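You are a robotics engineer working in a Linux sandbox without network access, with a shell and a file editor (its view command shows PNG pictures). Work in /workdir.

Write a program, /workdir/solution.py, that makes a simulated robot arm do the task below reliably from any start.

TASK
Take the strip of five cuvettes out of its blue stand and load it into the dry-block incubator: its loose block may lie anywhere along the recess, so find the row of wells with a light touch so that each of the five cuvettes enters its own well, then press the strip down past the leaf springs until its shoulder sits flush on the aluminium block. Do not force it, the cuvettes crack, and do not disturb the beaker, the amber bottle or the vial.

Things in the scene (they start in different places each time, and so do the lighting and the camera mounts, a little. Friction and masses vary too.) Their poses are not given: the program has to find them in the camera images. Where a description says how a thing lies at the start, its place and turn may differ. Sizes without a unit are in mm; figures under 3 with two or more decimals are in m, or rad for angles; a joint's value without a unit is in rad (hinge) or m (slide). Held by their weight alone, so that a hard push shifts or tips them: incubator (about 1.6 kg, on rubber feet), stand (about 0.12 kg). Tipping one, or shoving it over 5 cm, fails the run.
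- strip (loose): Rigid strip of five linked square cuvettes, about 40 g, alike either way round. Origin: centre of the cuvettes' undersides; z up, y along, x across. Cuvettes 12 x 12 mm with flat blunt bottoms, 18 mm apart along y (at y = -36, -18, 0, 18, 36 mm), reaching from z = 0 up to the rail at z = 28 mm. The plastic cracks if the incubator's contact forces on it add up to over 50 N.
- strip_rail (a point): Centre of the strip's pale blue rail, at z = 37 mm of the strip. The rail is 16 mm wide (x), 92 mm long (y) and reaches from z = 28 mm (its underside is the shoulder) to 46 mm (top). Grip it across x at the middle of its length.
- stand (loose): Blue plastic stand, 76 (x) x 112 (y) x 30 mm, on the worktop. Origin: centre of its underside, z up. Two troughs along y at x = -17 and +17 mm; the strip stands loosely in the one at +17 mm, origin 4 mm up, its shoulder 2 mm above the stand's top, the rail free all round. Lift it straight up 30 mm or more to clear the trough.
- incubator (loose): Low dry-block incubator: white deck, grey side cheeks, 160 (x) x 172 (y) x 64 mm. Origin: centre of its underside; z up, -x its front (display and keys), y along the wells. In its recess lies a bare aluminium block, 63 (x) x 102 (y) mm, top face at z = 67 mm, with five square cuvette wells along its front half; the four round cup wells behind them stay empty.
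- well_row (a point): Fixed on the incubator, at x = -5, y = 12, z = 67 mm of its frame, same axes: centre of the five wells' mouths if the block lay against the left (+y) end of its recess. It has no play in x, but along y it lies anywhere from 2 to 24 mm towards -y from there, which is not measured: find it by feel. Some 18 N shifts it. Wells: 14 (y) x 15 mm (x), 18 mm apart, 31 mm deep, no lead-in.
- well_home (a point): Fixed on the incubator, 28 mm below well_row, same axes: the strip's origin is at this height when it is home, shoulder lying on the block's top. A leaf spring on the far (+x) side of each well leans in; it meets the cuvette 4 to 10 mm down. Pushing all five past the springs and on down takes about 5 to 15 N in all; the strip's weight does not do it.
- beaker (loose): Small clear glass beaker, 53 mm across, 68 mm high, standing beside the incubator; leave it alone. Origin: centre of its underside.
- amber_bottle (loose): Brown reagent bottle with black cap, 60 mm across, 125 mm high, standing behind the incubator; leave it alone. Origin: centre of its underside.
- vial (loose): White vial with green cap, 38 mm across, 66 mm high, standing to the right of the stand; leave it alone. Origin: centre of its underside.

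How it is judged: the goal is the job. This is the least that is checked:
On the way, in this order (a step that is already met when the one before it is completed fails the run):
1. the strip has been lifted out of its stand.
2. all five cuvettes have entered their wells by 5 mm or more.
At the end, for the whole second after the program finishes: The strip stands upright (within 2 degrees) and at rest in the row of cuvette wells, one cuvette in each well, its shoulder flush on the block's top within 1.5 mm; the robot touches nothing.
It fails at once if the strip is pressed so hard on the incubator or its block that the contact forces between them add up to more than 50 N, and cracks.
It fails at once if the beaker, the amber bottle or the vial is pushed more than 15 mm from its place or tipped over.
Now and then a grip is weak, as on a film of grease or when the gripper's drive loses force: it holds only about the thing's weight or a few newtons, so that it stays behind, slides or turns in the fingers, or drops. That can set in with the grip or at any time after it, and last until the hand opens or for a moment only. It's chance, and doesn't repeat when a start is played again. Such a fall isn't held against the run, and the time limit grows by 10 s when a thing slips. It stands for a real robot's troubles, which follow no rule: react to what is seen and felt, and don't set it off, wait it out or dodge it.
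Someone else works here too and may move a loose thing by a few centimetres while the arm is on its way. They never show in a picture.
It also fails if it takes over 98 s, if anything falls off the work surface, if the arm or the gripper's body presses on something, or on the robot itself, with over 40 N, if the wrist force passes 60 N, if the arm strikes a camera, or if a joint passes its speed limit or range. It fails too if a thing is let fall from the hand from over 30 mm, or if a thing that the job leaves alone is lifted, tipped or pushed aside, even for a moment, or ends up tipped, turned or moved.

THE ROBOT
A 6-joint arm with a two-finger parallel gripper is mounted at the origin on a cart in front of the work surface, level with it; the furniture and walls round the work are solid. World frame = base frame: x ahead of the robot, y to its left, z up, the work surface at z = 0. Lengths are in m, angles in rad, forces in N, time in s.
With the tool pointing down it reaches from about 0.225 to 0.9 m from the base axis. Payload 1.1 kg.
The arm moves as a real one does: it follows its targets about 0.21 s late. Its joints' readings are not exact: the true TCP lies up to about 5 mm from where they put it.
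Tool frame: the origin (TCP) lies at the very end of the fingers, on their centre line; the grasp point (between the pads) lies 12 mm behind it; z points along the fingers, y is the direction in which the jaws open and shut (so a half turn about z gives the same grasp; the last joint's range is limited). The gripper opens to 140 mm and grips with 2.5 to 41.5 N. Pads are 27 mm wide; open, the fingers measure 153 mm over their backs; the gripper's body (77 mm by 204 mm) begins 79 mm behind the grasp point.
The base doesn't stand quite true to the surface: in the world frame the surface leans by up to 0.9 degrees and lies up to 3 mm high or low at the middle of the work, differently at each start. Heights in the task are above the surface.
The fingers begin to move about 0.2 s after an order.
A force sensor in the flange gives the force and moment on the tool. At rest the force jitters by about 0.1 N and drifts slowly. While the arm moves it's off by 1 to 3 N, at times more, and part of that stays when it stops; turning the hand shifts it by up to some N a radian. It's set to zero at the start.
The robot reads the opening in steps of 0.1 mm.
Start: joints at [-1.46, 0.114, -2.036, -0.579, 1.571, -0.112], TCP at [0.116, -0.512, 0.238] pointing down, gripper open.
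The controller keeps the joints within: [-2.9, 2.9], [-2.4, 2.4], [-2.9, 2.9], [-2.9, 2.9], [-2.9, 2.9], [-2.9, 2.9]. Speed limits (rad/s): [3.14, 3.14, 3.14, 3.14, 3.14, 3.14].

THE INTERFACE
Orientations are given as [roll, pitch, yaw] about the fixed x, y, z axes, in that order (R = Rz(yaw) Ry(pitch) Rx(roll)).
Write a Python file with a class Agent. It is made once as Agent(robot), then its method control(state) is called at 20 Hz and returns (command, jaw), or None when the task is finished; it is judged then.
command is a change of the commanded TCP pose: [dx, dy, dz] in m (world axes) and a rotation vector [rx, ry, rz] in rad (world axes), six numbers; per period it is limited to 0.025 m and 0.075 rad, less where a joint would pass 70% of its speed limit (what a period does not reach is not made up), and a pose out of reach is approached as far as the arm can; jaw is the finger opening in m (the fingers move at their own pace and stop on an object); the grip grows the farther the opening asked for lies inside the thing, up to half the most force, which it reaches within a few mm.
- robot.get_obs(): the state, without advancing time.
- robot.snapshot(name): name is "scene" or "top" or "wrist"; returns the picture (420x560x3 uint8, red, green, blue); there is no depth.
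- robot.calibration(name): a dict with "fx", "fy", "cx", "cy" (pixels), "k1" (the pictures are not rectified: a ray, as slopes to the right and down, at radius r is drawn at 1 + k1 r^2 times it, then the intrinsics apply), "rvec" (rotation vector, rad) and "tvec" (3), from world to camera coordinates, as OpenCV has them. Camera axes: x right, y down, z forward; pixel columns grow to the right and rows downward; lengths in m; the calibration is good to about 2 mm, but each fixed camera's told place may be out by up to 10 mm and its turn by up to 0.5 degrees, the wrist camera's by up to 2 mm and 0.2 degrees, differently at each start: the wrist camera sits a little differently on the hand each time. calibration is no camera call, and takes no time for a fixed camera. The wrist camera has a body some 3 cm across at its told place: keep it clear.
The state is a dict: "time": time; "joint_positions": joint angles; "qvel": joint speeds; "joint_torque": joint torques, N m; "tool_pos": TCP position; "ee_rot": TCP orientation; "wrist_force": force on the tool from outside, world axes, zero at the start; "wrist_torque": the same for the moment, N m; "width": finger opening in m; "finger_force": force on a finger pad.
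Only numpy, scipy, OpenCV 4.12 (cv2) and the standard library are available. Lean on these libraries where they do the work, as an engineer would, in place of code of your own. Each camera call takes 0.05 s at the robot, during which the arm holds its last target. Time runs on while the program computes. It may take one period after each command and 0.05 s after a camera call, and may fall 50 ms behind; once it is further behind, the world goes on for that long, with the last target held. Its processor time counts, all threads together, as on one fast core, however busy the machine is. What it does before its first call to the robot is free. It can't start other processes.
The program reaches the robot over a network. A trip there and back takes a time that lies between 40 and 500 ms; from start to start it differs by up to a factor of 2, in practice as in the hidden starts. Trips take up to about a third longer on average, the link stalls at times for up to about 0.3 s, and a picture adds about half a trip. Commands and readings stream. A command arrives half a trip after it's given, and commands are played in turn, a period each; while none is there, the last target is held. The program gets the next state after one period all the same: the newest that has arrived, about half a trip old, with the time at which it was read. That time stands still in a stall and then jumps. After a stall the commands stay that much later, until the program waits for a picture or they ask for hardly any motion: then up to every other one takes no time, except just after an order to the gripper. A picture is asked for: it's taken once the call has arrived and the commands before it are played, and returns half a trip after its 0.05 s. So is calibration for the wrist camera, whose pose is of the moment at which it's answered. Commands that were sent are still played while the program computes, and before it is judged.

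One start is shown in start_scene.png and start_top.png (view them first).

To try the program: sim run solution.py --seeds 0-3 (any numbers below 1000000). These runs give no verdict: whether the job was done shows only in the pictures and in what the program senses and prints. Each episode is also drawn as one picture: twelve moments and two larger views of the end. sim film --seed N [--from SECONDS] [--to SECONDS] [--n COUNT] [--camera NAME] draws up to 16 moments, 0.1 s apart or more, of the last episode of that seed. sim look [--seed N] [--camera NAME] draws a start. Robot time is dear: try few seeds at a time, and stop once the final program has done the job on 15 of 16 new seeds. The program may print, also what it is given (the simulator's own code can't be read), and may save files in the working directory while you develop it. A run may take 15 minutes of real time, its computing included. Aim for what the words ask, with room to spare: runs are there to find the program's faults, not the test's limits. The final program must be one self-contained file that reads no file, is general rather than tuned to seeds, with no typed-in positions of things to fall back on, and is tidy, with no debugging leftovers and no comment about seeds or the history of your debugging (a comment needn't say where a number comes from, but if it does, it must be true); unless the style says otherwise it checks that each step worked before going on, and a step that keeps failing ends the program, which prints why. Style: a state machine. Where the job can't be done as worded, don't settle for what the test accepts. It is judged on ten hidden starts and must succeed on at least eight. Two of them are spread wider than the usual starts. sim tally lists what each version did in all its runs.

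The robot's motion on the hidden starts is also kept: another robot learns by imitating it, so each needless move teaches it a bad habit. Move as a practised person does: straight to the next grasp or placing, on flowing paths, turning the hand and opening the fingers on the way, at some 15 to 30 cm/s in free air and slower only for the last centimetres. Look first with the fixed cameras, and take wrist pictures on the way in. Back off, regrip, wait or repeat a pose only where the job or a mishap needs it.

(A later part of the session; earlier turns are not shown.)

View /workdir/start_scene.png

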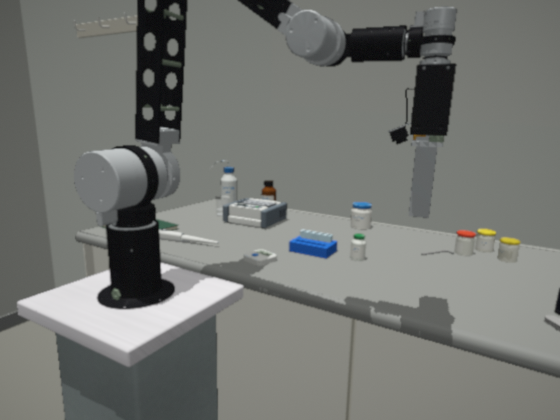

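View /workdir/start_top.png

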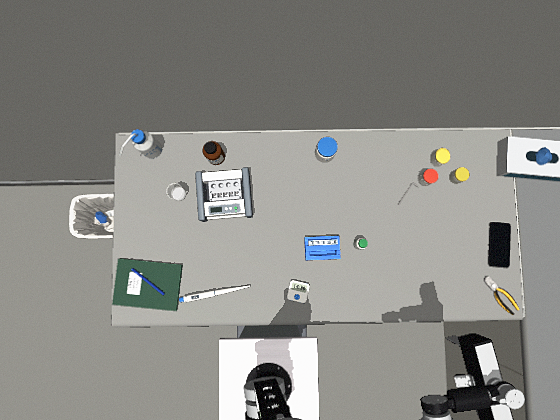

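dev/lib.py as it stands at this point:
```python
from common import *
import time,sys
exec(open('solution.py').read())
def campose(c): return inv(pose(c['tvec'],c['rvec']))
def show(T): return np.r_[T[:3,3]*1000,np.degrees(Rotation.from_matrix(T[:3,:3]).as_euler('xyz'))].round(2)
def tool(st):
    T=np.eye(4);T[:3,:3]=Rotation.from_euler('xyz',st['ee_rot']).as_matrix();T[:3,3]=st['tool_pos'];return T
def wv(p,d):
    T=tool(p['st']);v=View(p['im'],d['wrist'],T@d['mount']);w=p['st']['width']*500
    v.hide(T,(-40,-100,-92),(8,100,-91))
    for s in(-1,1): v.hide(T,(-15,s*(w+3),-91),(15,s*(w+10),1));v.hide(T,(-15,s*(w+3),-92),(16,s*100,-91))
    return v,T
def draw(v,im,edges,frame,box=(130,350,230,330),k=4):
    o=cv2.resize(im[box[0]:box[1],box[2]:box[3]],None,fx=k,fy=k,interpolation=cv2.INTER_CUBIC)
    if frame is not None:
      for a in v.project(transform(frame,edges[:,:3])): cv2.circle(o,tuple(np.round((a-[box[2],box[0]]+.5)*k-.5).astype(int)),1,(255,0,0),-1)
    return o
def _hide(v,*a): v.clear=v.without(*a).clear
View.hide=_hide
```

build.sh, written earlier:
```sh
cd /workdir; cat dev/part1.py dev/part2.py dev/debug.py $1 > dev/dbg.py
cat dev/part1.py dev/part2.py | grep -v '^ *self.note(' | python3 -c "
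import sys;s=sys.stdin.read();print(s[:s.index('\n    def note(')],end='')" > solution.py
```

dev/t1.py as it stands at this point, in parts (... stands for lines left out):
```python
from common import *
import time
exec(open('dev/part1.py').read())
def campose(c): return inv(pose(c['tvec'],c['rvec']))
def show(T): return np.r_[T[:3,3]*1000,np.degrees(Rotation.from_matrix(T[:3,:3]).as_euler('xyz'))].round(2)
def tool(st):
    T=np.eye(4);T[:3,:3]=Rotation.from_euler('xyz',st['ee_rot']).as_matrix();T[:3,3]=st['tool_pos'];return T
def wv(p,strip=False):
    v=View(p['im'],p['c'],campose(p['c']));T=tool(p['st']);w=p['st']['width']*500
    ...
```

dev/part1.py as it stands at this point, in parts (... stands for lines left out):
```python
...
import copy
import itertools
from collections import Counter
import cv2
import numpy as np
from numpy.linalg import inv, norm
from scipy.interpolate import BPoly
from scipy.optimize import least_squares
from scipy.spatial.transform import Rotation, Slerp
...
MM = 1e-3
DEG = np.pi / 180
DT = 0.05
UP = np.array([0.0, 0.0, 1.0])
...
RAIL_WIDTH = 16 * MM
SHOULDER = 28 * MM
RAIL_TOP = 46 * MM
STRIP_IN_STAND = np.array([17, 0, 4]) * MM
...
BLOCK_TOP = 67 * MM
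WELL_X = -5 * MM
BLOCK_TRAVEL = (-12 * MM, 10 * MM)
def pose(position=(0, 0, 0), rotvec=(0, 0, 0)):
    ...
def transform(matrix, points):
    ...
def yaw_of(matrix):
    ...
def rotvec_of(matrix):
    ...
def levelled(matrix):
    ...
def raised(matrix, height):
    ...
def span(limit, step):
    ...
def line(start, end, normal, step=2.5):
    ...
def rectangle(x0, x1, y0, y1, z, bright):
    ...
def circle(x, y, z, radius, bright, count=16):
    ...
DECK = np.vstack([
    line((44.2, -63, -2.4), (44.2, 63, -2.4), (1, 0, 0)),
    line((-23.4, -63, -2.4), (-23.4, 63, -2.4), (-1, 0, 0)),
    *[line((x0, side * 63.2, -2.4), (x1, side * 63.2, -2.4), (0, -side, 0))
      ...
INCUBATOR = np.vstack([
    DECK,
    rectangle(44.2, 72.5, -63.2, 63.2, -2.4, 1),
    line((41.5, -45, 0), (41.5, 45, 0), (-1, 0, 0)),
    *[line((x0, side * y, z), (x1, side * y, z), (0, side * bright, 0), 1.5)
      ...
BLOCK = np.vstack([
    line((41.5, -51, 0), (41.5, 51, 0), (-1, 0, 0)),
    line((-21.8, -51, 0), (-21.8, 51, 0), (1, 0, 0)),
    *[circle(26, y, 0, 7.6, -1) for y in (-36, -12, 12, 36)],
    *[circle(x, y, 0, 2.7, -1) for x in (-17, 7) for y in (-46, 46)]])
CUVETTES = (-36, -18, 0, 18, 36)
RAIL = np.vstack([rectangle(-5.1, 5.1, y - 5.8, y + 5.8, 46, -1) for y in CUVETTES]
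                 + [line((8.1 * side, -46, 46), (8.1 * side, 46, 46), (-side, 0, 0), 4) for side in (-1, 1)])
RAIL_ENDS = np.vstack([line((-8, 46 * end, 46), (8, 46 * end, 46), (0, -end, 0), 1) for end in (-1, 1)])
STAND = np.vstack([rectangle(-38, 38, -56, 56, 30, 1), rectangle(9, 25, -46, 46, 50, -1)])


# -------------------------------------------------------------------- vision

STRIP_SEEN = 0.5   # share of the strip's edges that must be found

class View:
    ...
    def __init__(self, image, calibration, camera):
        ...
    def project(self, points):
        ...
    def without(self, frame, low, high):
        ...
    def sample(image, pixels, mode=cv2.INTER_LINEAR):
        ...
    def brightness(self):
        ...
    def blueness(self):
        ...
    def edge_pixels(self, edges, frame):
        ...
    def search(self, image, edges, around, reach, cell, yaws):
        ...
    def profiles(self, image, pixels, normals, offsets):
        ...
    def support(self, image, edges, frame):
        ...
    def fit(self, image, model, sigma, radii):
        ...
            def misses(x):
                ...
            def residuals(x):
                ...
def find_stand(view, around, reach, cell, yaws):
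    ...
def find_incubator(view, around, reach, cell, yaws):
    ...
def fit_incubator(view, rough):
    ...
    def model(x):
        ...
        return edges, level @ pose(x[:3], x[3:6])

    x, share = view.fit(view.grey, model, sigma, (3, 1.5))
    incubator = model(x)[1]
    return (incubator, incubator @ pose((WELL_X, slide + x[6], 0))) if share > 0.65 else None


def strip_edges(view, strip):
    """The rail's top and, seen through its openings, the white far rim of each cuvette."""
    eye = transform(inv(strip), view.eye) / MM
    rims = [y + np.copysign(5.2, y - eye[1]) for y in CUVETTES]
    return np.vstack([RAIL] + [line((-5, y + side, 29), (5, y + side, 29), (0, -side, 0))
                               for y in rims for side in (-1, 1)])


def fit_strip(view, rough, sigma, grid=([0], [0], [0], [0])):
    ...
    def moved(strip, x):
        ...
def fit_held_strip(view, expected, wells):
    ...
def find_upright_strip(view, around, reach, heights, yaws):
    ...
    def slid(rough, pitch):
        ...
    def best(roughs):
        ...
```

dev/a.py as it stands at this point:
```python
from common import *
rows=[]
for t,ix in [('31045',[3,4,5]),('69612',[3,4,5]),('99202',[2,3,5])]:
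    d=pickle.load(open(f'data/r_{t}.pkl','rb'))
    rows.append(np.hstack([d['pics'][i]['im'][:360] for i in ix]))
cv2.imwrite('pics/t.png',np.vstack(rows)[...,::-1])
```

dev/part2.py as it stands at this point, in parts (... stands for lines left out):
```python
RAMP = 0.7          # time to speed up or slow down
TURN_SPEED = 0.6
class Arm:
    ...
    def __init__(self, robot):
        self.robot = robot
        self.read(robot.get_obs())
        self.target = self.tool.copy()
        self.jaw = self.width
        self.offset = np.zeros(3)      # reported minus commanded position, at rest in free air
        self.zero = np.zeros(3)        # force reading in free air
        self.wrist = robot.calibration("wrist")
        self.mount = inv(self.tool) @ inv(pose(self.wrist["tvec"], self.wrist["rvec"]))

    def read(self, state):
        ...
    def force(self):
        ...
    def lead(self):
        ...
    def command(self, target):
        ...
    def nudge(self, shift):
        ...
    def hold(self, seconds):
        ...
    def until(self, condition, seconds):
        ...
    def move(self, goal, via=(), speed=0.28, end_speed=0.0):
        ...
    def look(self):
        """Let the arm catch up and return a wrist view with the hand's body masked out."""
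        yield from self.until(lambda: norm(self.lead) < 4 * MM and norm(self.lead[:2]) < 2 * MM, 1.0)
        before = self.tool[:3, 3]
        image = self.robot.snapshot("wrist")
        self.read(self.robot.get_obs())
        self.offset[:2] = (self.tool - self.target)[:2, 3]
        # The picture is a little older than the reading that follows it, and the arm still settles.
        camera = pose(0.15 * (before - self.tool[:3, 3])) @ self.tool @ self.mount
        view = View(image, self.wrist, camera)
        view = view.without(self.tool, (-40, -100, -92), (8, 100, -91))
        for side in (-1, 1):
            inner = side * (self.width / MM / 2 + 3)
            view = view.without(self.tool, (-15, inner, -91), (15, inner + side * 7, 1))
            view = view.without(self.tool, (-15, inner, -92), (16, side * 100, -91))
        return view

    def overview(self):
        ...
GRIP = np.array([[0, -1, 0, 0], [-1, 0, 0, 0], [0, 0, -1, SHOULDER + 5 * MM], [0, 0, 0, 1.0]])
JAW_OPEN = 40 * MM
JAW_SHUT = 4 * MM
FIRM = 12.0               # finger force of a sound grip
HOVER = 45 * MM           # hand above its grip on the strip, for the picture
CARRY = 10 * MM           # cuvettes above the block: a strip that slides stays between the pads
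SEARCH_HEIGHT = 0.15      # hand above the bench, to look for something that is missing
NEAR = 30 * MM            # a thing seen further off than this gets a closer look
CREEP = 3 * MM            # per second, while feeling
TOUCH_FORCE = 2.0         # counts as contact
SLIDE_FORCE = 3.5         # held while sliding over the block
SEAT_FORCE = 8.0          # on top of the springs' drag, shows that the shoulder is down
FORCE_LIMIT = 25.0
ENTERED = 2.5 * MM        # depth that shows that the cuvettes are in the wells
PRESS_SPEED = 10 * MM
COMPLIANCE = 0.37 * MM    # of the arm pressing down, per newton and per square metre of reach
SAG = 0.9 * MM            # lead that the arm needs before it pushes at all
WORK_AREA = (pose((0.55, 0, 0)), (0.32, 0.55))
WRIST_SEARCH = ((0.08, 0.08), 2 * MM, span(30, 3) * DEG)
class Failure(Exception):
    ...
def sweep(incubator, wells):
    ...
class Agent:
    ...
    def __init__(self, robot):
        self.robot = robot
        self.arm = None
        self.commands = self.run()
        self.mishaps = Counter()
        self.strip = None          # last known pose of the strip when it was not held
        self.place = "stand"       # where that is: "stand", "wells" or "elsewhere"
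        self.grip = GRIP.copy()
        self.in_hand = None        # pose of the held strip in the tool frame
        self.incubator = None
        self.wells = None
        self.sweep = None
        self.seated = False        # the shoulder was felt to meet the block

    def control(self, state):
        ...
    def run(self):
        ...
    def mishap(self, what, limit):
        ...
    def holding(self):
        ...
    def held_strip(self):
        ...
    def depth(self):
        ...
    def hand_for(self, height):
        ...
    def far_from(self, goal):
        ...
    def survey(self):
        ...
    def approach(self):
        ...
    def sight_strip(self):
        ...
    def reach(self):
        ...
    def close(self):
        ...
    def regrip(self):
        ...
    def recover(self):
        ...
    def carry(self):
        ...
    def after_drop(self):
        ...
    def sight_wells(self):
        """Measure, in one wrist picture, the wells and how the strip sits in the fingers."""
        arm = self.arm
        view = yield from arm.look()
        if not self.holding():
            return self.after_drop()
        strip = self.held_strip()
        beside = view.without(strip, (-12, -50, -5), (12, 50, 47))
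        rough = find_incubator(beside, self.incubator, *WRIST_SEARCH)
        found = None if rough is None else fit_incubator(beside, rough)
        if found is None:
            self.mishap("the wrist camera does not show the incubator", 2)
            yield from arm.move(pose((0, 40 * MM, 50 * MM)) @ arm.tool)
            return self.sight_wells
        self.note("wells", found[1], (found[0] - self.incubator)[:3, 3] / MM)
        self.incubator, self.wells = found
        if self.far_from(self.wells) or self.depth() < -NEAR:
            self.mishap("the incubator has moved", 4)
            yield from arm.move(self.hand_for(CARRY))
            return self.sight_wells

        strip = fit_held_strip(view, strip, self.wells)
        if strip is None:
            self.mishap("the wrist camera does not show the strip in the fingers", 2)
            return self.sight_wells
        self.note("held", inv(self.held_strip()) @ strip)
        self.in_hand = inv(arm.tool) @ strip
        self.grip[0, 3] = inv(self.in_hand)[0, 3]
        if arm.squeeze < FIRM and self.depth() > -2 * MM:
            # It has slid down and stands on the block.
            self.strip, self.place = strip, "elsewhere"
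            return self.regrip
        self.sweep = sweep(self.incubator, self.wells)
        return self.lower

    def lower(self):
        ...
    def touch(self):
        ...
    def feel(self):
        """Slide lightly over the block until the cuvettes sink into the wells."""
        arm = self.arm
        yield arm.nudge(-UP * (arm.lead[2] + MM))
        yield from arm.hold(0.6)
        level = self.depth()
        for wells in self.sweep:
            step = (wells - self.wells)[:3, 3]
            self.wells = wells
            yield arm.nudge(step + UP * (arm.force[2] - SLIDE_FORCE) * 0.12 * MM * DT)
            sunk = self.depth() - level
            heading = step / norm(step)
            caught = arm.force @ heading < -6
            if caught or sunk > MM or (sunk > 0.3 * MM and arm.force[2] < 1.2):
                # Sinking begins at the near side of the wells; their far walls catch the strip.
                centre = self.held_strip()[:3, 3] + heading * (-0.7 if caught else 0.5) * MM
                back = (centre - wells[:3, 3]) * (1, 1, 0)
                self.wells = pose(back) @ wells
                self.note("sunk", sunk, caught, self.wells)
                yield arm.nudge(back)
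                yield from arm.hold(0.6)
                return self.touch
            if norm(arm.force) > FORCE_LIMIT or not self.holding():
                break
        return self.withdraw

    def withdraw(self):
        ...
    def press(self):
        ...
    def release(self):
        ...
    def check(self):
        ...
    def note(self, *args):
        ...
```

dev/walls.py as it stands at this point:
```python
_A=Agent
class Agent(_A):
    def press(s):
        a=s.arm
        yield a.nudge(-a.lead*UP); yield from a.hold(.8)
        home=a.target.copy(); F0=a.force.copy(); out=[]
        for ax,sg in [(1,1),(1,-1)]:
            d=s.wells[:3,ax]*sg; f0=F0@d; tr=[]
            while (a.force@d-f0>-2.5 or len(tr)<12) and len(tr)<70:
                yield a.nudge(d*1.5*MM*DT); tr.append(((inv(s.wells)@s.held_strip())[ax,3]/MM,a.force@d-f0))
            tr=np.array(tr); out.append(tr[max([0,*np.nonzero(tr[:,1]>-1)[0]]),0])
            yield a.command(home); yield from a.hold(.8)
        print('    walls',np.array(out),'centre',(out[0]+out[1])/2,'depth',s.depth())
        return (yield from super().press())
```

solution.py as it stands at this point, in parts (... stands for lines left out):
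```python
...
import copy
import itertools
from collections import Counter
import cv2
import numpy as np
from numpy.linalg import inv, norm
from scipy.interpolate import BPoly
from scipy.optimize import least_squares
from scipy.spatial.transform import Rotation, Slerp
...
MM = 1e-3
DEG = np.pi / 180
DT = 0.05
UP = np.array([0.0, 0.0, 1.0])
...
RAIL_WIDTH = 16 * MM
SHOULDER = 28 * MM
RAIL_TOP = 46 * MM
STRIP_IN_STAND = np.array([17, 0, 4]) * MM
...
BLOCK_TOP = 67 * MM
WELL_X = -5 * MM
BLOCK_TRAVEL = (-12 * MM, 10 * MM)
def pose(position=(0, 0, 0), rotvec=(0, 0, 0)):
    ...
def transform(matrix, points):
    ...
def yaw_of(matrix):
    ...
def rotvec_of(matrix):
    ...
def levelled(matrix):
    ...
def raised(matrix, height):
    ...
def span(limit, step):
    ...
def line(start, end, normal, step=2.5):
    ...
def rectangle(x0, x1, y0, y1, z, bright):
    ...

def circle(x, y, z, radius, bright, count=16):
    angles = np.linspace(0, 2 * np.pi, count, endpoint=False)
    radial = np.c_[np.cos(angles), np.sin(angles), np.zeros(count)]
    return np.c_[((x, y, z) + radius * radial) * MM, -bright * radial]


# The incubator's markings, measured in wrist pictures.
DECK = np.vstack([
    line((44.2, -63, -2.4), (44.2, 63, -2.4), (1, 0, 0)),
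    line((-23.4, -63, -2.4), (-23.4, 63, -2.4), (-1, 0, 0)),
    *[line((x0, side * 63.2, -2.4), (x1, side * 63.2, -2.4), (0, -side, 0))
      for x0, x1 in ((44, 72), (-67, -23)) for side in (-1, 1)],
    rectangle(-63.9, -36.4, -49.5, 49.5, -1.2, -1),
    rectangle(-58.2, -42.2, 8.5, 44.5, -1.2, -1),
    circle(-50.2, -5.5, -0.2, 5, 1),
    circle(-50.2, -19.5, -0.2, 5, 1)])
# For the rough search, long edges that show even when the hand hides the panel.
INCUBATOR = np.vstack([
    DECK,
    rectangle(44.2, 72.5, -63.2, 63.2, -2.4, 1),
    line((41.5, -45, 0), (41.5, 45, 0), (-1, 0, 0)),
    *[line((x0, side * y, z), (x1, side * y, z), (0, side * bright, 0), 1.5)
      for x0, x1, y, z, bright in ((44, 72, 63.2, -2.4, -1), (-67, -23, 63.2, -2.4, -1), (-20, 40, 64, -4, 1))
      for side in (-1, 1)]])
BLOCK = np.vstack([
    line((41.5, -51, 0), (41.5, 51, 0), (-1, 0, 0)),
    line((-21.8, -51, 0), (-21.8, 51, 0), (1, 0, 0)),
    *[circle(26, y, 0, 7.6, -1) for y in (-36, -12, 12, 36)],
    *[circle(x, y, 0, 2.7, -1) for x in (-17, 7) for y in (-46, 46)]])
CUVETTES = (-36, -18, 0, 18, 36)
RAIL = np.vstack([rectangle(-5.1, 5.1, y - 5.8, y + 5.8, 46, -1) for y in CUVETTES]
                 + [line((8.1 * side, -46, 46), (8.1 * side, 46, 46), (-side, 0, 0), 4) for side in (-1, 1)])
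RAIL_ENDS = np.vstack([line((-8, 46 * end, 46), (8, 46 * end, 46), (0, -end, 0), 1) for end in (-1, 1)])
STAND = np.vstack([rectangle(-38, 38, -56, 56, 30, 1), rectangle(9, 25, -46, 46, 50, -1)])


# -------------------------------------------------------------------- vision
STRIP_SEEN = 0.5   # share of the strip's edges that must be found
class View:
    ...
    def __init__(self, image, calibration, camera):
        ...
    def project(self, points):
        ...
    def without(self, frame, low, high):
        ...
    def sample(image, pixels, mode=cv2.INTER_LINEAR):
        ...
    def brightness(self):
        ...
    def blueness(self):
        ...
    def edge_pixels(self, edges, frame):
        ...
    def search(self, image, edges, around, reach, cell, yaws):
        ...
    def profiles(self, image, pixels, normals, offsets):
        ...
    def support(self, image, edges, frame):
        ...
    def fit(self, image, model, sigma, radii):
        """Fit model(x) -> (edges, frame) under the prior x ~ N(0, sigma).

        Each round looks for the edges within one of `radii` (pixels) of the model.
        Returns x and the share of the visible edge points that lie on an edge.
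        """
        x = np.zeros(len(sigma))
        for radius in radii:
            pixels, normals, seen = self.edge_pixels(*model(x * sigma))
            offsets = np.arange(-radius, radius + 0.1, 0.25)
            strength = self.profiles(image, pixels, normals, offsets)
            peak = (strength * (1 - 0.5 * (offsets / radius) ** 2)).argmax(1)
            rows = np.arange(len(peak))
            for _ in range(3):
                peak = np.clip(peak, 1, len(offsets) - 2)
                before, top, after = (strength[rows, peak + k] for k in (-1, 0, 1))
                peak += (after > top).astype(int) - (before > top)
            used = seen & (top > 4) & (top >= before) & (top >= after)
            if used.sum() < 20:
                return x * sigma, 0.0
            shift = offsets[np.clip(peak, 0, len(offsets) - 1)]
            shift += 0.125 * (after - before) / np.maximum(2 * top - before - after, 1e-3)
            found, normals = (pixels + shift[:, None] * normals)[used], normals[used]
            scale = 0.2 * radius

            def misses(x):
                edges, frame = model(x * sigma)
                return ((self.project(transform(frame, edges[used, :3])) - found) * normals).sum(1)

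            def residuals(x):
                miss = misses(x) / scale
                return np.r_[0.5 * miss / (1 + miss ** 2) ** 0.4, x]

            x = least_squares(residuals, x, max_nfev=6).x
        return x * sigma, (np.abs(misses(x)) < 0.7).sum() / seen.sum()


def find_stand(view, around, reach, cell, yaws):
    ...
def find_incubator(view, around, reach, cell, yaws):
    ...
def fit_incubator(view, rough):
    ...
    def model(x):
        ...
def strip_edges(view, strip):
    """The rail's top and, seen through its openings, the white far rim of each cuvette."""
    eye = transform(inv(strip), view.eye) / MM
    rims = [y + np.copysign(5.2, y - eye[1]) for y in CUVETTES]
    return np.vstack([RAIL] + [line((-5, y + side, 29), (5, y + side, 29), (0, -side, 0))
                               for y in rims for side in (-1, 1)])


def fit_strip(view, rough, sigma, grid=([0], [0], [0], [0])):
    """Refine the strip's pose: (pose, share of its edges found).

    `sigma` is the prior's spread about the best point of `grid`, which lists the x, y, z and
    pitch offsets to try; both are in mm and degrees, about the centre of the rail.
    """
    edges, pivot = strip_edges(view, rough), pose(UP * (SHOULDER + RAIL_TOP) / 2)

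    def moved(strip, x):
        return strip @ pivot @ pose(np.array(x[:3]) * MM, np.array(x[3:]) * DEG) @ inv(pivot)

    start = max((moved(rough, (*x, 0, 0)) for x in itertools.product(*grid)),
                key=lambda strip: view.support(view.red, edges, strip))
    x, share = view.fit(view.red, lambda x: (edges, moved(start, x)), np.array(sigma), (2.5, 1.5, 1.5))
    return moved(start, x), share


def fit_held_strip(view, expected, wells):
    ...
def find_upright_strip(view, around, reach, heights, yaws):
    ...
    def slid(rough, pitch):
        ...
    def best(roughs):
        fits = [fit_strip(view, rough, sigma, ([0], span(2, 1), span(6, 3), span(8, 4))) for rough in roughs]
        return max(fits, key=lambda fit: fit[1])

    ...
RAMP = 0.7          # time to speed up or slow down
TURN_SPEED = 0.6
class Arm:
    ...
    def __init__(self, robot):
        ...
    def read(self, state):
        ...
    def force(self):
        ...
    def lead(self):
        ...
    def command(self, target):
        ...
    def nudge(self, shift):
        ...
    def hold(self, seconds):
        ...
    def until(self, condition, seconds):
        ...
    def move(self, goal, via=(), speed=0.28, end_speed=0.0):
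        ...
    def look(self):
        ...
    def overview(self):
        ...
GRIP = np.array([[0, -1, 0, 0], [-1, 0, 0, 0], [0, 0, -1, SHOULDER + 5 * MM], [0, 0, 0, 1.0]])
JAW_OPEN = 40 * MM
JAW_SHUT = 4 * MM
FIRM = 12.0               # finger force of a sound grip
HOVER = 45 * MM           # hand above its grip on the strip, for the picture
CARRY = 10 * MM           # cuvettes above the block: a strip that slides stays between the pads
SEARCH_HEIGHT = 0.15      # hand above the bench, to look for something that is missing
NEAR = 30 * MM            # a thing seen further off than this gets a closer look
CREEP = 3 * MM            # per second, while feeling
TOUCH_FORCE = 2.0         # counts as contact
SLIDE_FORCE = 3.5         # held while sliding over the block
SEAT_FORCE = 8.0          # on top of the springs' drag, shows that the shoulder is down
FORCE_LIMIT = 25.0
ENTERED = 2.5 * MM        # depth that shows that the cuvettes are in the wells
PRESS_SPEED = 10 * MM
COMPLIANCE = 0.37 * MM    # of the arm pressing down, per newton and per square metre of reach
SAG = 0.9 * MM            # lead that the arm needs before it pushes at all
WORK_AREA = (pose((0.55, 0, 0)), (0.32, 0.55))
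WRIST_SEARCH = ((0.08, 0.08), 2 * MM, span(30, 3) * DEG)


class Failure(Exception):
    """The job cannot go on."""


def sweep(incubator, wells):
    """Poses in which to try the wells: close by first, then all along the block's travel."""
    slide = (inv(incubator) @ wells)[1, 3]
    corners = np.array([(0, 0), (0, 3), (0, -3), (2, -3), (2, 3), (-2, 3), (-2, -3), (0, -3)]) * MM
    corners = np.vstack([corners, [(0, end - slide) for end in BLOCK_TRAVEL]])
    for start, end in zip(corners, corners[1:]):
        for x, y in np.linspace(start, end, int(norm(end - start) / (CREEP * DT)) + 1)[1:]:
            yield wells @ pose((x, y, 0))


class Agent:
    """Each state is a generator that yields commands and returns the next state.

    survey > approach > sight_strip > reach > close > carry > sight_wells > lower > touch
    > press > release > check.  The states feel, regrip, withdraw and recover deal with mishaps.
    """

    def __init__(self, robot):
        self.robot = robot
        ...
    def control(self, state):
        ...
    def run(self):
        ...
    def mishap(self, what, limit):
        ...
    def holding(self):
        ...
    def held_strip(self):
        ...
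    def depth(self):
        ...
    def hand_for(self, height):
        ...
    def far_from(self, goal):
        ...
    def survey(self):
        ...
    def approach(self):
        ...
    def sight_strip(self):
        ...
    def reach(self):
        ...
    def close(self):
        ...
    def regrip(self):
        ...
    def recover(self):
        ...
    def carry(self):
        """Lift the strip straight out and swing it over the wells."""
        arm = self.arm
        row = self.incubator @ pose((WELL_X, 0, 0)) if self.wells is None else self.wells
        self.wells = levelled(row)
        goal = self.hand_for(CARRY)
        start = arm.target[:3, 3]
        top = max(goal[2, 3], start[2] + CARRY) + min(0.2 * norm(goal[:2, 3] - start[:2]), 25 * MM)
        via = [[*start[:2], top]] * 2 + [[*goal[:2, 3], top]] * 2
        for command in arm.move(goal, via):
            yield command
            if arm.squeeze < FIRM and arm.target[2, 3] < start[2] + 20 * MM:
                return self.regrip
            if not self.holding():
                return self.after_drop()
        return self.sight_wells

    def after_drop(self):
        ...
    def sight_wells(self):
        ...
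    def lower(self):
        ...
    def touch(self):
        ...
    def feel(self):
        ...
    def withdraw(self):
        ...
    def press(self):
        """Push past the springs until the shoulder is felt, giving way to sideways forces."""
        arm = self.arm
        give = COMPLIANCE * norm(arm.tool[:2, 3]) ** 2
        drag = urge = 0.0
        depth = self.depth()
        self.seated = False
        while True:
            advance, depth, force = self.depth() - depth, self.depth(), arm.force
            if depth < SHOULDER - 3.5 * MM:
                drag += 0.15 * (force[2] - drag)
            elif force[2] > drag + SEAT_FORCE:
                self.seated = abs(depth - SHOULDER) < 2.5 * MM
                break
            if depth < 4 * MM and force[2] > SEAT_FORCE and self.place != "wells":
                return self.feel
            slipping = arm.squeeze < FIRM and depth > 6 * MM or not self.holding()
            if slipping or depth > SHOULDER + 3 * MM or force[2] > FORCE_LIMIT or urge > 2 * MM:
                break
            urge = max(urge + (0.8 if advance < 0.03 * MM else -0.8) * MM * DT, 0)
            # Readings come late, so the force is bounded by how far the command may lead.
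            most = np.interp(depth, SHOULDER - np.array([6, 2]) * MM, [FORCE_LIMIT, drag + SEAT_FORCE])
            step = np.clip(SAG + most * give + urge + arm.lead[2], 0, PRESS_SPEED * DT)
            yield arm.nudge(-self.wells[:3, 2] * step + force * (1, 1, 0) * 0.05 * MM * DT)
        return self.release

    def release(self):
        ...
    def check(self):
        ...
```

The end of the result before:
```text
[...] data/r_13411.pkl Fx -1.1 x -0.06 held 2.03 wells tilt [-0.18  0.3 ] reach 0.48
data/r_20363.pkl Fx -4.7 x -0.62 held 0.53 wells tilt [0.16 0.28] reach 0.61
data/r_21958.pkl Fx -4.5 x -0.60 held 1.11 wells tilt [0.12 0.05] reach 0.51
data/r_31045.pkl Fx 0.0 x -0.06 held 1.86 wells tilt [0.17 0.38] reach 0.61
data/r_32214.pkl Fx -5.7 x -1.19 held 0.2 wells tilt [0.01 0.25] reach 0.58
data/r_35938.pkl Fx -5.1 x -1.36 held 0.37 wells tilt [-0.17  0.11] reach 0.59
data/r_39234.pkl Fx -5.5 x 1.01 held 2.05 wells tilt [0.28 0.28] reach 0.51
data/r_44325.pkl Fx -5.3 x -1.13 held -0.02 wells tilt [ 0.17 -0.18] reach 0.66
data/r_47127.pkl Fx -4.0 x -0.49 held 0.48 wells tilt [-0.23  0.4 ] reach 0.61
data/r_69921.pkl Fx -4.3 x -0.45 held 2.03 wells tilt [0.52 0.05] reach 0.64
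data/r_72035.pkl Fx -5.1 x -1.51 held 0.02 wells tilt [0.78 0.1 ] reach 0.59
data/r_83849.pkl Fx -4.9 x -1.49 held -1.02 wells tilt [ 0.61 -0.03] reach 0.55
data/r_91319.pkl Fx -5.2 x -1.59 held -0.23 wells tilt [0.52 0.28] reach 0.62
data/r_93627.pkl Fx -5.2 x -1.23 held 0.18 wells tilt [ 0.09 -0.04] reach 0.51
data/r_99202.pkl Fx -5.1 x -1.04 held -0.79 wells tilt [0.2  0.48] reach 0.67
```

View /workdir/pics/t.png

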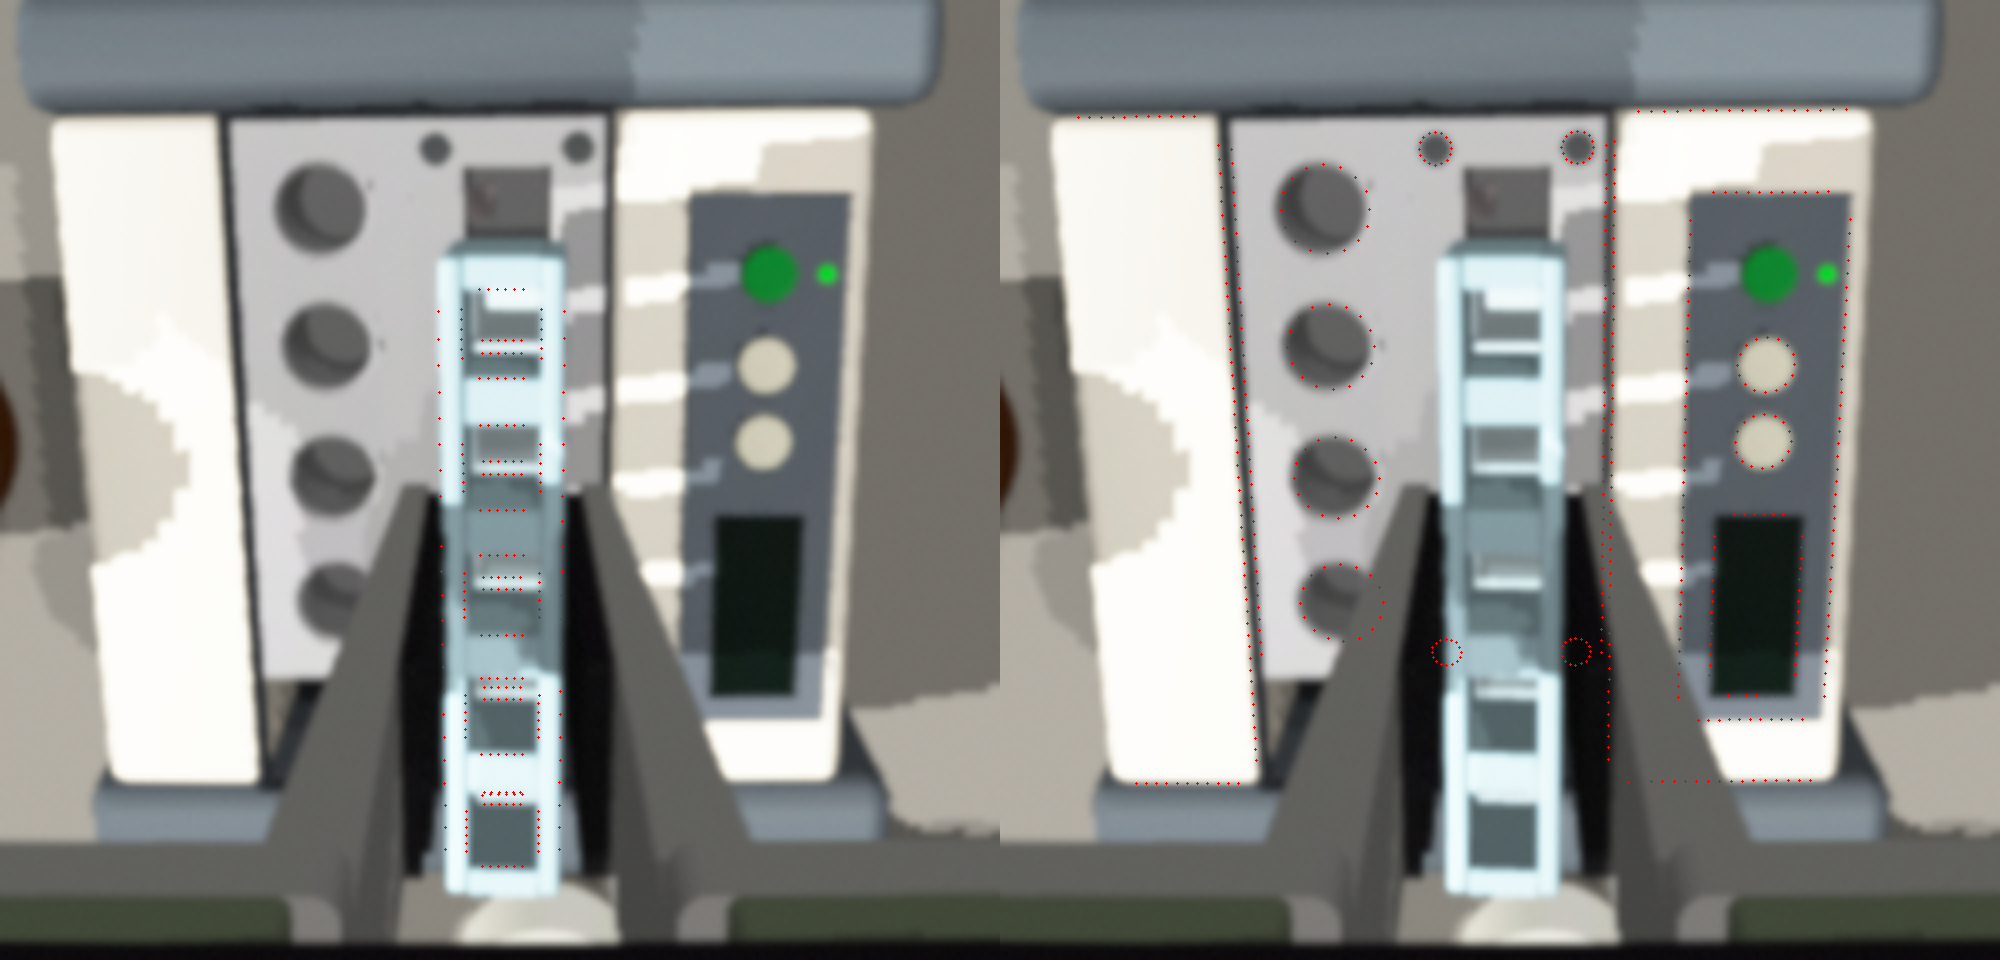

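```bash
cd /workdir; python3 - <<'E'
s=open('dev/part1.py').read()
a='def strip_edges('
s=s.replace(a,'''def finger_offset(view, tool, width):
    """How far to the side (tool y) the pads appear from where the camera's told pose puts them."""
    def model(x):
        half = width / MM / 2 + PAD_THICKNESS + x[1]
        edges = [line((12, side * half, -3), (13.5, side * half, -52), (0, side, 0), 1) for side in (-1, 1)]
        return np.vstack(edges), tool @ pose((0, x[0] * MM, 0))

    x, share = view.fit(view.grey, model, np.array([2, 0.5]), (7, 3, 1.5))
    return x[0] * MM if share > 0.6 else 0.0


'''+a).replace("STAND = np.vstack([rect","PAD_THICKNESS = 1.0\nSTAND = np.vstack([rect")
s=s.replace("np.copysign(5.2","np.copysign(5.45").replace("(-5, y + side, 29), (5, y + side, 29)","(-5, y + side, 28.8), (5, y + side, 28.8)")
open('dev/part1.py','w').write(s)
E
sh dev/build.sh; cat > dev/t11.py <<'E'
from lib import *
import lib
_f=View.fit
def f(s,*a):
    r=_f(s,*a);lib.last=r;return r
View.fit=f
o=[]
for fn in sorted(glob.glob('data/r_*')):
    d=pickle.load(open(fn,'rb'));p=d['pics'][1];T=tool(p['st']);v=View(p['im'],d['wrist'],T@d['mount'])
    e=finger_offset(v,T,p['st']['width']);r=lib.last;h=w=None
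    a=[p for p in d['pics'] if p['state']=='sight_wells']
    if a:
        q=a[0];v2,T2=wv(q,d);S=fit_held_strip(v2,T2@q['in_hand'],T2@q['in_hand']);w=q['st']['width']*1e3
        if S is not None:h=(inv(T2)@S@pose(UP*.04))[1,3]*1e3
    print(fn,r[0],round(r[1],2),'held',h and round(h,2),w and round(w,1))
    if len(o)<3:
        hf=p['st']['width']*500+1+r[0][1];o.append(draw(v,p['im'],np.vstack([line((12,s*hf,-3),(13.5,s*hf,-52),(0,s,0)) for s in(-1,1)]),T@pose((0,e,0)),(215,335,200,350)))
cv2.imwrite('pics/t.png',np.hstack(o)[...,::-1])
E
python3 dev/t11.py
```

View /workdir/pics/t.png

```text
data/r_13411.pkl [-1.4292  1.1266] 0.92 held -1.94 16.1
data/r_20363.pkl [-0.2127  1.6301] 0.97 held -0.42 16.0
data/r_21958.pkl [-0.64    0.8053] 0.91 held -0.81 15.8
data/r_31045.pkl [-1.4496  0.9789] 0.9 held -1.77 16.1
data/r_32214.pkl [-0.0063  1.1777] 0.93 held 0.04 15.8
data/r_35938.pkl [0.0287 1.5284] 0.99 held -0.17 15.8
data/r_37372.pkl [-0.8894  1.2386] 0.91 held None None
data/r_39234.pkl [-1.609   1.1351] 0.93 held -1.87 16.1
data/r_44325.pkl [0.2934 0.7789] 0.92 held 0.31 15.8
data/r_47127.pkl [-0.1489  1.7121] 0.91 held -0.26 16.0
data/r_47885.pkl [0.5916 1.4938] 0.93 held None None
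data/r_67708.pkl [0.3646 1.3403] 0.88 held None None
data/r_69612.pkl [-0.3686  1.6219] 0.91 held None 4.0
data/r_69921.pkl [ 0.8991 -0.5436] 0.57 held -1.99 16.0
data/r_72035.pkl [0.0436 0.8275] 0.87 held 0.15 15.8
data/r_72280.pkl [-0.7516  1.3786] 0.94 held None None
data/r_83849.pkl [0.8995 1.4768] 0.89 held 1.15 16.0
data/r_91319.pkl [-1.6568  0.1036] 0.46 held 0.28 15.8
data/r_93627.pkl [-0.0526  1.124 ] 0.9 held 0.04 15.8
data/r_93915.pkl [-0.1372  1.3902] 0.98 held None None
data/r_99202.pkl [0.7721 1.3533] 0.9 held 0.81 15.8
```

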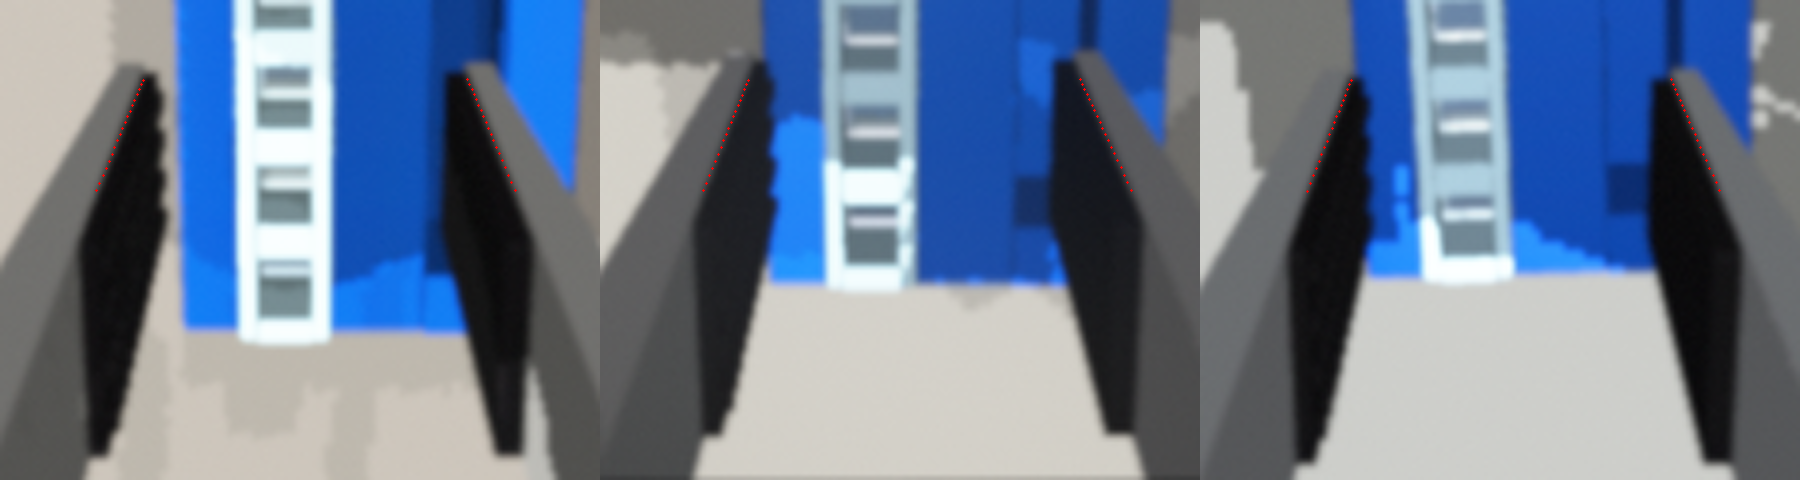

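```bash
cd /workdir; python3 - <<'E'
def rep(a,b):
    global s
    assert s.count(a)==1,a
    s=s.replace(a,b)
s=open('dev/part1.py').read()
rep("PAD_THICKNESS = 1.0\n","")
rep("half = width / MM / 2 + PAD_THICKNESS + x[1]","half = width / MM / 2 + 2.3 + x[1]   # where the black pad meets the grey finger")
rep("np.array([2, 0.5]), (7, 3, 1.5))","np.array([2, 0.5]), (6, 4, 2, 1.5))")
open('dev/part1.py','w').write(s)
s=open('dev/part2.py').read()
rep('''        camera = pose(0.15 * (before - self.tool[:3, 3])) @ self.tool @ self.mount
        view = View(image, self.wrist, camera)
''','''        tool = pose(0.15 * (before - self.tool[:3, 3])) @ self.tool
        if not self.centred:
            aside = finger_offset(View(image, self.wrist, tool @ self.mount), tool, self.width)
            self.mount, self.centred = pose((0, -aside, 0)) @ self.mount, True
        view = View(image, self.wrist, tool @ self.mount)
''')
rep('''self.wrist["rvec"]))
''','''self.wrist["rvec"]))
        self.centred = False           # the mount has been corrected on the fingers
''')
s=s.replace("view.without(self.tool,","view.without(tool,")
rep("        self.grip = GRIP.copy()\n","")
rep("        self.grip[0, 3] = inv(self.in_hand)[0, 3]\n","")
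s=s.replace("self.grip","GRIP")
rep('''        yield arm.nudge(-UP * (arm.lead[2] + MM))
        yield from arm.hold(0.6)
        level = self.depth()
''','''        level = self.depth() + 0.15 * MM
        yield arm.nudge(-UP * (arm.lead[2] + SAG + 0.2 * MM))
        yield from arm.hold(0.6)
''')
open('dev/part2.py','w').write(s)
s=open('dev/walls.py').read()
rep("[(1,1),(1,-1)]","[(1,1),(1,-1),(0,1),(0,-1)]");rep("(out[0]+out[1])/2","'y',(out[0]+out[1])/2,'x',(out[2]+out[3])/2,'w',a.width")
open('dev/walls.py','w').write(s)
E
sh dev/build.sh dev/walls.py; python3 dev/t11.py | cut -c1-70; sim run dev/dbg.py --seeds 25,10,24 | grep -v -E '^ +[0-9.]+ [a-z_]+$|in hand|drawn'
```

```text
data/r_13411.pkl [-1.4357 -0.1423] 0.93 held -1.94 16.1
data/r_20363.pkl [-0.2197  0.3783] 0.94 held -0.42 16.0
data/r_21958.pkl [-0.6538 -0.4619] 0.9 held -0.81 15.8
data/r_31045.pkl [-1.4424 -0.2828] 0.93 held -1.77 16.1
data/r_32214.pkl [-0.0139 -0.0905] 0.91 held 0.04 15.8
data/r_35938.pkl [0.0156 0.255 ] 0.98 held -0.17 15.8
data/r_37372.pkl [-0.8851 -0.0129] 0.88 held None None
data/r_39234.pkl [-1.6168 -0.1256] 0.92 held -1.87 16.1
data/r_44325.pkl [ 0.294  -0.4936] 0.92 held 0.31 15.8
data/r_47127.pkl [-0.1457  0.4472] 0.93 held -0.26 16.0
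data/r_47885.pkl [0.6137 0.2452] 0.92 held None None
data/r_67708.pkl [0.3772 0.1196] 0.87 held None None
data/r_69612.pkl [-0.3568  0.3758] 0.89 held None 4.0
data/r_69921.pkl [-1.7208  0.7601] 0.84 held -1.99 16.0
data/r_72035.pkl [ 0.0743 -0.4249] 0.86 held 0.15 15.8
data/r_72280.pkl [-0.7542  0.0987] 0.91 held None None
data/r_83849.pkl [0.9345 0.2206] 0.92 held 1.15 16.0
data/r_91319.pkl [0.3447 0.7944] 0.91 held 0.28 15.8
data/r_93627.pkl [-0.0483 -0.1515] 0.92 held 0.04 15.8
data/r_93915.pkl [-0.1443  0.1096] 0.98 held None None
data/r_99202.pkl [0.7759 0.0902] 0.93 held 0.81 15.8
seed 25: ran (37.37 s, 0.56 s of it while the program computed)
  peaks (forces smoothed over 0.04 s; joint_speed as a share of its limit): {'wrist_N': 15.19, 'joint_speed': 0.31}
  printed:
        strip [ 479.3  -125.53    3.27   -0.17   -0.    -15.05] stand
        wells [450.06 140.22  66.01  -0.21   0.4   -4.53] [ 1.07  0.35 -0.34]
        held [ 0.58 -0.25  0.08 -0.14  0.    0.08]
        walls [ 1.07 -1.04  2.27 -0.65] centre y 0.018710429649196336 x 0.8124161626355542 w 0.01584 depth 0.0020505293282069847
        home 0.0282 1.7821 True
        check [ -1.28  -0.3  -28.42  -0.26   0.08   0.24] 0.9027 True
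    The strip is home: felt to seat, and seen 28.4 mm deep.
    tag 13411
seed 10: ran (34.08 s, 0.56 s of it while the program computed)
  peaks (forces smoothed over 0.04 s; joint_speed as a share of its limit): {'wrist_N': 13.56, 'joint_speed': 0.26}
  printed:
        strip [ 475.19 -230.62    2.01    0.17    0.     -2.89] stand
        wells [606.49  78.87  64.85   0.26   0.47 -12.02] [ 1.23 -0.55 -0.2 ]
        held [ 0.2   0.01 -0.48  0.35  0.   -0.01]
        walls [ 1.22 -0.9   1.94 -1.12] centre y 0.16013664216259216 x 0.40980443579036185 w 0.01584 depth 0.002308392459157066
        home 0.0279 1.3772 True
        check [ -1.39  -0.5  -27.61  -0.     0.01  -0.02] 0.7434 True
    The strip is home: felt to seat, and seen 27.6 mm deep.
    tag 31045
seed 24: ran (33.42 s, 0.55 s of it while the program computed)
  peaks (forces smoothed over 0.04 s; joint_speed as a share of its limit): {'wrist_N': 14.35, 'joint_speed': 0.22}
  printed:
        strip [ 421.82 -173.02   -0.11    0.22    0.      9.77] stand
        wells [627.37  93.1   67.35   0.47   0.16   0.32] [-0.7   0.31  4.44]
        held [-0.04  0.25 -0.74  0.55 -0.    0.05]
        walls [ 1.21 -0.88  0.87 -2.19] centre y 0.16211935859296306 x -0.6615999259556582 w 0.01584 depth 0.0024326389170323953
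        home 0.0284 1.7993 True
        check [ -1.84   0.04 -27.69   0.61  -0.08   0.28] 0.792 True
    The strip is home: felt to seat, and seen 27.7 mm deep.
    tag 69921
3 run
```

```bash
cd /workdir; python3 - <<'E'
def rep(a,b):
    global s
    assert s.count(a)==1,a
    s=s.replace(a,b)
s=open('dev/part1.py').read()
rep('''      for x0, x1, y, z, bright in ((44, 72, 63.2, -2.4, -1), (-67, -23, 63.2, -2.4, -1), (-20, 40, 64, -4, 1))
''','''      for x0, x1, y, z, bright in ((44, 72, 63.2, -2.4, -1), (-67, -23, 63.2, -2.4, -1),
                                   (-20, 40, 64, -4, 1))
''')
rep("CUVETTES = (-36, -18, 0, 18, 36)\n","\n# The top of the rail with its five openings, and the stand with the rail above it.\nCUVETTES = (-36, -18, 0, 18, 36)\n")
rep("# The incubator's markings, measured in wrist pictures.","# The incubator's deck, panel, display and keys, and the block's edges, cups and screws.")
rep("# For the rough search, long edges that show even when the hand hides the panel.","# The rough search adds edges that show even when the hand hides the panel.")
rep(", grid=([0], [0], [0], [0])):",", grid):")
rep('''            rows = np.arange(len(peak))
            for _ in range(3):''','''            rows = np.arange(len(peak))
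            for _ in range(3):     # near edges were favoured above; now climb to the true peak''')
rep('''            def residuals(x):
''','''            def residuals(x):      # stray edges count for little
''')
rep("        fits = [fit_strip(view, rough, sigma, ([0], span(2, 1), span(6, 3), span(8, 4))) for rough in roughs]\n        return max(fits, key=lambda fit: fit[1])",
"        grid = ([0], span(2, 1), span(6, 3), span(8, 4))\n        return max((fit_strip(view, rough, sigma, grid) for rough in roughs), key=lambda fit: fit[1])")
open('dev/part1.py','w').write(s)
s=open('dev/part2.py').read()
rep("slipping = arm.squeeze < FIRM and depth > 6 * MM or not self.holding()","slipping = (arm.squeeze < FIRM and depth > 6 * MM) or not self.holding()")
rep("        drag = urge = 0.0\n","        drag = 0.0         # force of sliding past the springs\n        urge = 0.0         # extra lead, which builds up while the strip does not advance\n")
rep("WORK_AREA = (pose((0.55, 0, 0)), (0.32, 0.55))\nWRIST_SEARCH = ((0.08, 0.08), 2 * MM, span(30, 3) * DEG)","WORK_AREA = (pose((0.55, 0, 0)), (0.32, 0.55))            # centre and half size of the bench in reach\nWRIST_SEARCH = ((0.08, 0.08), 2 * MM, span(30, 3) * DEG)  # reach, cell and yaws")
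open('dev/part2.py','w').write(s)
E
sh dev/build.sh dev/inject.py; awk 'length>110' solution.py; sed -n '/^# -* arm/,/^class Agent/p' solution.py
echo "MODES={'31045':dict(aim=(0,7,0)),'44325':dict(aim=(0,-1.7,1.0))}" >> dev/dbg.py; sim run dev/dbg.py --seeds 10,11 | grep -v -E 'in hand|drawn'
```

```text
# ------------------------------------------------------------------------ arm

RAMP = 0.7          # time to speed up or slow down
TURN_SPEED = 0.6


class Arm:
    """The commanded pose and jaw, the newest readings, and motions as streams of commands."""

    def __init__(self, robot):
        self.robot = robot
        self.read(robot.get_obs())
        self.target = self.tool.copy()
        self.jaw = self.width
        self.offset = np.zeros(3)      # reported minus commanded position, at rest in free air
        self.zero = np.zeros(3)        # force reading in free air
        self.wrist = robot.calibration("wrist")
        self.mount = inv(self.tool) @ inv(pose(self.wrist["tvec"], self.wrist["rvec"]))
        self.centred = False           # the mount has been corrected on the fingers

    def read(self, state):
        self.time = state["time"]
        self.tool = pose(state["tool_pos"], Rotation.from_euler("xyz", state["ee_rot"]).as_rotvec())
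        self.raw_force = np.array(state["wrist_force"])
        self.width = state["width"]
        self.squeeze = state["finger_force"]

    @property
    def force(self):
        return self.raw_force - self.zero

    @property
    def lead(self):
        """How far the command is ahead of the reported position."""
        return self.target[:3, 3] + self.offset - self.tool[:3, 3]

    def command(self, target):
        """The command that makes `target` the commanded pose."""
        change = np.r_[target[:3, 3] - self.target[:3, 3], rotvec_of(target @ inv(self.target))]
        self.target = target
        return change

    def nudge(self, shift):
        return self.command(pose(shift) @ self.target)

    def hold(self, seconds):
        for _ in range(round(seconds / DT)):
            yield np.zeros(6)

    def until(self, condition, seconds):
        for command in self.hold(seconds):
            if condition():
                return
            yield command

    def move(self, goal, via=(), speed=0.28, end_speed=0.0):
        """Flow to the reported pose `goal` along a Bezier curve with the control points `via`."""
        points = np.array([self.target[:3, 3] + self.offset, *via, goal[:3, 3]]) - self.offset
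        path = BPoly(points[:, None], [0, 1])(np.linspace(0, 1, 200))
        arc = np.r_[0, norm(np.diff(path, axis=0), axis=1).cumsum()]
        turns = Rotation.from_matrix([self.target[:3, :3], goal[:3, :3]])
        cruise = max(arc[-1] / speed, (turns[0].inv() * turns[1]).magnitude() / TURN_SPEED, 0.05)
        count = int(np.ceil((cruise + RAMP if cruise > RAMP else 2 * np.sqrt(cruise * RAMP)) / DT))
        ticks = np.arange(count) + 0.5
        rate = np.sin(np.pi / 2 * np.minimum(np.minimum(ticks, count - ticks) * DT / RAMP, 1)) ** 2
        share = np.minimum(rate.cumsum() / rate.sum(), 1)
        tail = np.cumsum(end_speed * DT * ticks / count)
        # The hand turns in mid-path, clear of what it leaves and of what it approaches.
        turned = Slerp([0, 1], turns)((1 - np.cos(np.pi * share)) / 2)
        for distance, turn in zip(share * (arc[-1] - tail[-1]) + tail, turned):
            position = [np.interp(distance, arc, axis) for axis in path.T]
            yield self.command(pose(position, turn.as_rotvec()))

    def look(self):
        """Let the arm catch up and return a wrist view with the hand's body masked out."""
        yield from self.until(lambda: norm(self.lead) < 4 * MM and norm(self.lead[:2]) < 2 * MM, 1.0)
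        before = self.tool[:3, 3]
        image = self.robot.snapshot("wrist")
        self.read(self.robot.get_obs())
        self.offset[:2] = (self.tool - self.target)[:2, 3]
        # The picture is a little older than the reading that follows it, and the arm still settles.
        tool = pose(0.15 * (before - self.tool[:3, 3])) @ self.tool
        if not self.centred:
            aside = finger_offset(View(image, self.wrist, tool @ self.mount), tool, self.width)
            self.mount, self.centred = pose((0, -aside, 0)) @ self.mount, True
        view = View(image, self.wrist, tool @ self.mount)
        view = view.without(tool, (-40, -100, -92), (8, 100, -91))
        for side in (-1, 1):
            inner = side * (self.width / MM / 2 + 3)
            view = view.without(tool, (-15, inner, -91), (15, inner + side * 7, 1))
            view = view.without(tool, (-15, inner, -92), (16, side * 100, -91))
        return view

    def overview(self):
        """A view from the top camera."""
        calibration = self.robot.calibration("top")
        return View(self.robot.snapshot("top"), calibration,
                    inv(pose(calibration["tvec"], calibration["rvec"])))


# -------------------------------------------------------------- state machine

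# The tool's pose in the strip's frame when it grips the rail, fingertips clear of the shoulder.
GRIP = np.array([[0, -1, 0, 0], [-1, 0, 0, 0], [0, 0, -1, SHOULDER + 5 * MM], [0, 0, 0, 1.0]])
JAW_OPEN = 40 * MM
JAW_SHUT = 4 * MM
FIRM = 12.0               # finger force of a sound grip
HOVER = 45 * MM           # hand above its grip on the strip, for the picture
CARRY = 10 * MM           # cuvettes above the block: a strip that slides stays between the pads
SEARCH_HEIGHT = 0.15      # hand above the bench, to look for something that is missing
NEAR = 30 * MM            # a thing seen further off than this gets a closer look
CREEP = 3 * MM            # per second, while feeling
TOUCH_FORCE = 2.0         # counts as contact
SLIDE_FORCE = 3.5         # held while sliding over the block
SEAT_FORCE = 8.0          # on top of the springs' drag, shows that the shoulder is down
FORCE_LIMIT = 25.0
ENTERED = 2.5 * MM        # depth that shows that the cuvettes are in the wells
PRESS_SPEED = 10 * MM
COMPLIANCE = 0.37 * MM    # of the arm pressing down, per newton and per square metre of reach
SAG = 0.9 * MM            # lead that the arm needs before it pushes at all
WORK_AREA = (pose((0.55, 0, 0)), (0.32, 0.55))            # centre and half size of the bench in reach
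WRIST_SEARCH = ((0.08, 0.08), 2 * MM, span(30, 3) * DEG)  # reach, cell and yaws


class Failure(Exception):
    """The job cannot go on."""


def sweep(incubator, wells):
    """Poses in which to try the wells: close by first, then all along the block's travel."""
    slide = (inv(incubator) @ wells)[1, 3]
    corners = np.array([(0, 0), (0, 3), (0, -3), (2, -3), (2, 3), (-2, 3), (-2, -3), (0, -3)]) * MM
    corners = np.vstack([corners, [(0, end - slide) for end in BLOCK_TRAVEL]])
    for start, end in zip(corners, corners[1:]):
        for x, y in np.linspace(start, end, int(norm(end - start) / (CREEP * DT)) + 1)[1:]:
            yield wells @ pose((x, y, 0))


class Agent:
seed 10: ran (34.9 s, 0.57 s of it while the program computed)
  peaks (forces smoothed over 0.04 s; joint_speed as a share of its limit): {'wrist_N': 15.61, 'joint_speed': 0.26}
  printed:
    mode {'aim': (0, 7, 0)}
    0.00 approach
    3.52 sight_strip
        strip [ 475.2  -230.6     1.95    0.18    0.     -2.89] stand
    4.51 reach
    5.71 close
    6.41 carry
    8.55 sight_wells
        wells [606.51  78.87  64.87   0.22   0.42 -11.99] [ 1.23 -0.58 -0.11]
        held [ 0.2  -0.03 -0.4   0.31 -0.    0.02]
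    9.59 lower
    10.28 touch
        contact -0.0
    12.13 feel
        sunk 0.0006 False [605.44  79.22  64.87   0.22   0.42 -11.99]
    24.48 touch
    26.01 press
        home 0.0279 1.9672 True
    31.23 release
    32.43 check
        check [ -1.69   0.23 -28.28  -0.2    0.     0.1 ] 0.7345 True
    The strip is home: felt to seat, and seen 28.3 mm deep.
    tag 31045
seed 11: ran (22.36 s, 0.56 s of it while the program computed)
  peaks (forces smoothed over 0.04 s; joint_speed as a share of its limit): {'wrist_N': 13.54, 'joint_speed': 0.3}
  printed:
    mode {'aim': (0, -1.7, 1.0)}
    0.00 approach
    3.39 sight_strip
        strip [ 528.32 -233.62   -0.84    0.04   -0.     17.93] stand
    4.13 reach
    5.31 close
    5.92 carry
    8.57 sight_wells
        wells [593.36 230.08  60.08   0.21  -0.06 -16.16] [ 8.07 -0.13 -2.05]
        held [ 0.13 -0.38 -0.19  0.19  0.   -0.08]
    9.30 lower
    10.05 touch
        contact 0.0011
    12.05 feel
        sunk 0.0009 False [592.84 229.2   61.07   0.21  -0.06 -16.16]
    13.40 touch
    14.24 press
        home 0.029 1.7107 True
    19.03 release
    20.29 check
        check [ -1.61  -0.01 -28.27  -0.24   0.02   0.32] 0.8407 True
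    The strip is home: felt to seat, and seen 28.3 mm deep.
    tag 44325
2 run
```

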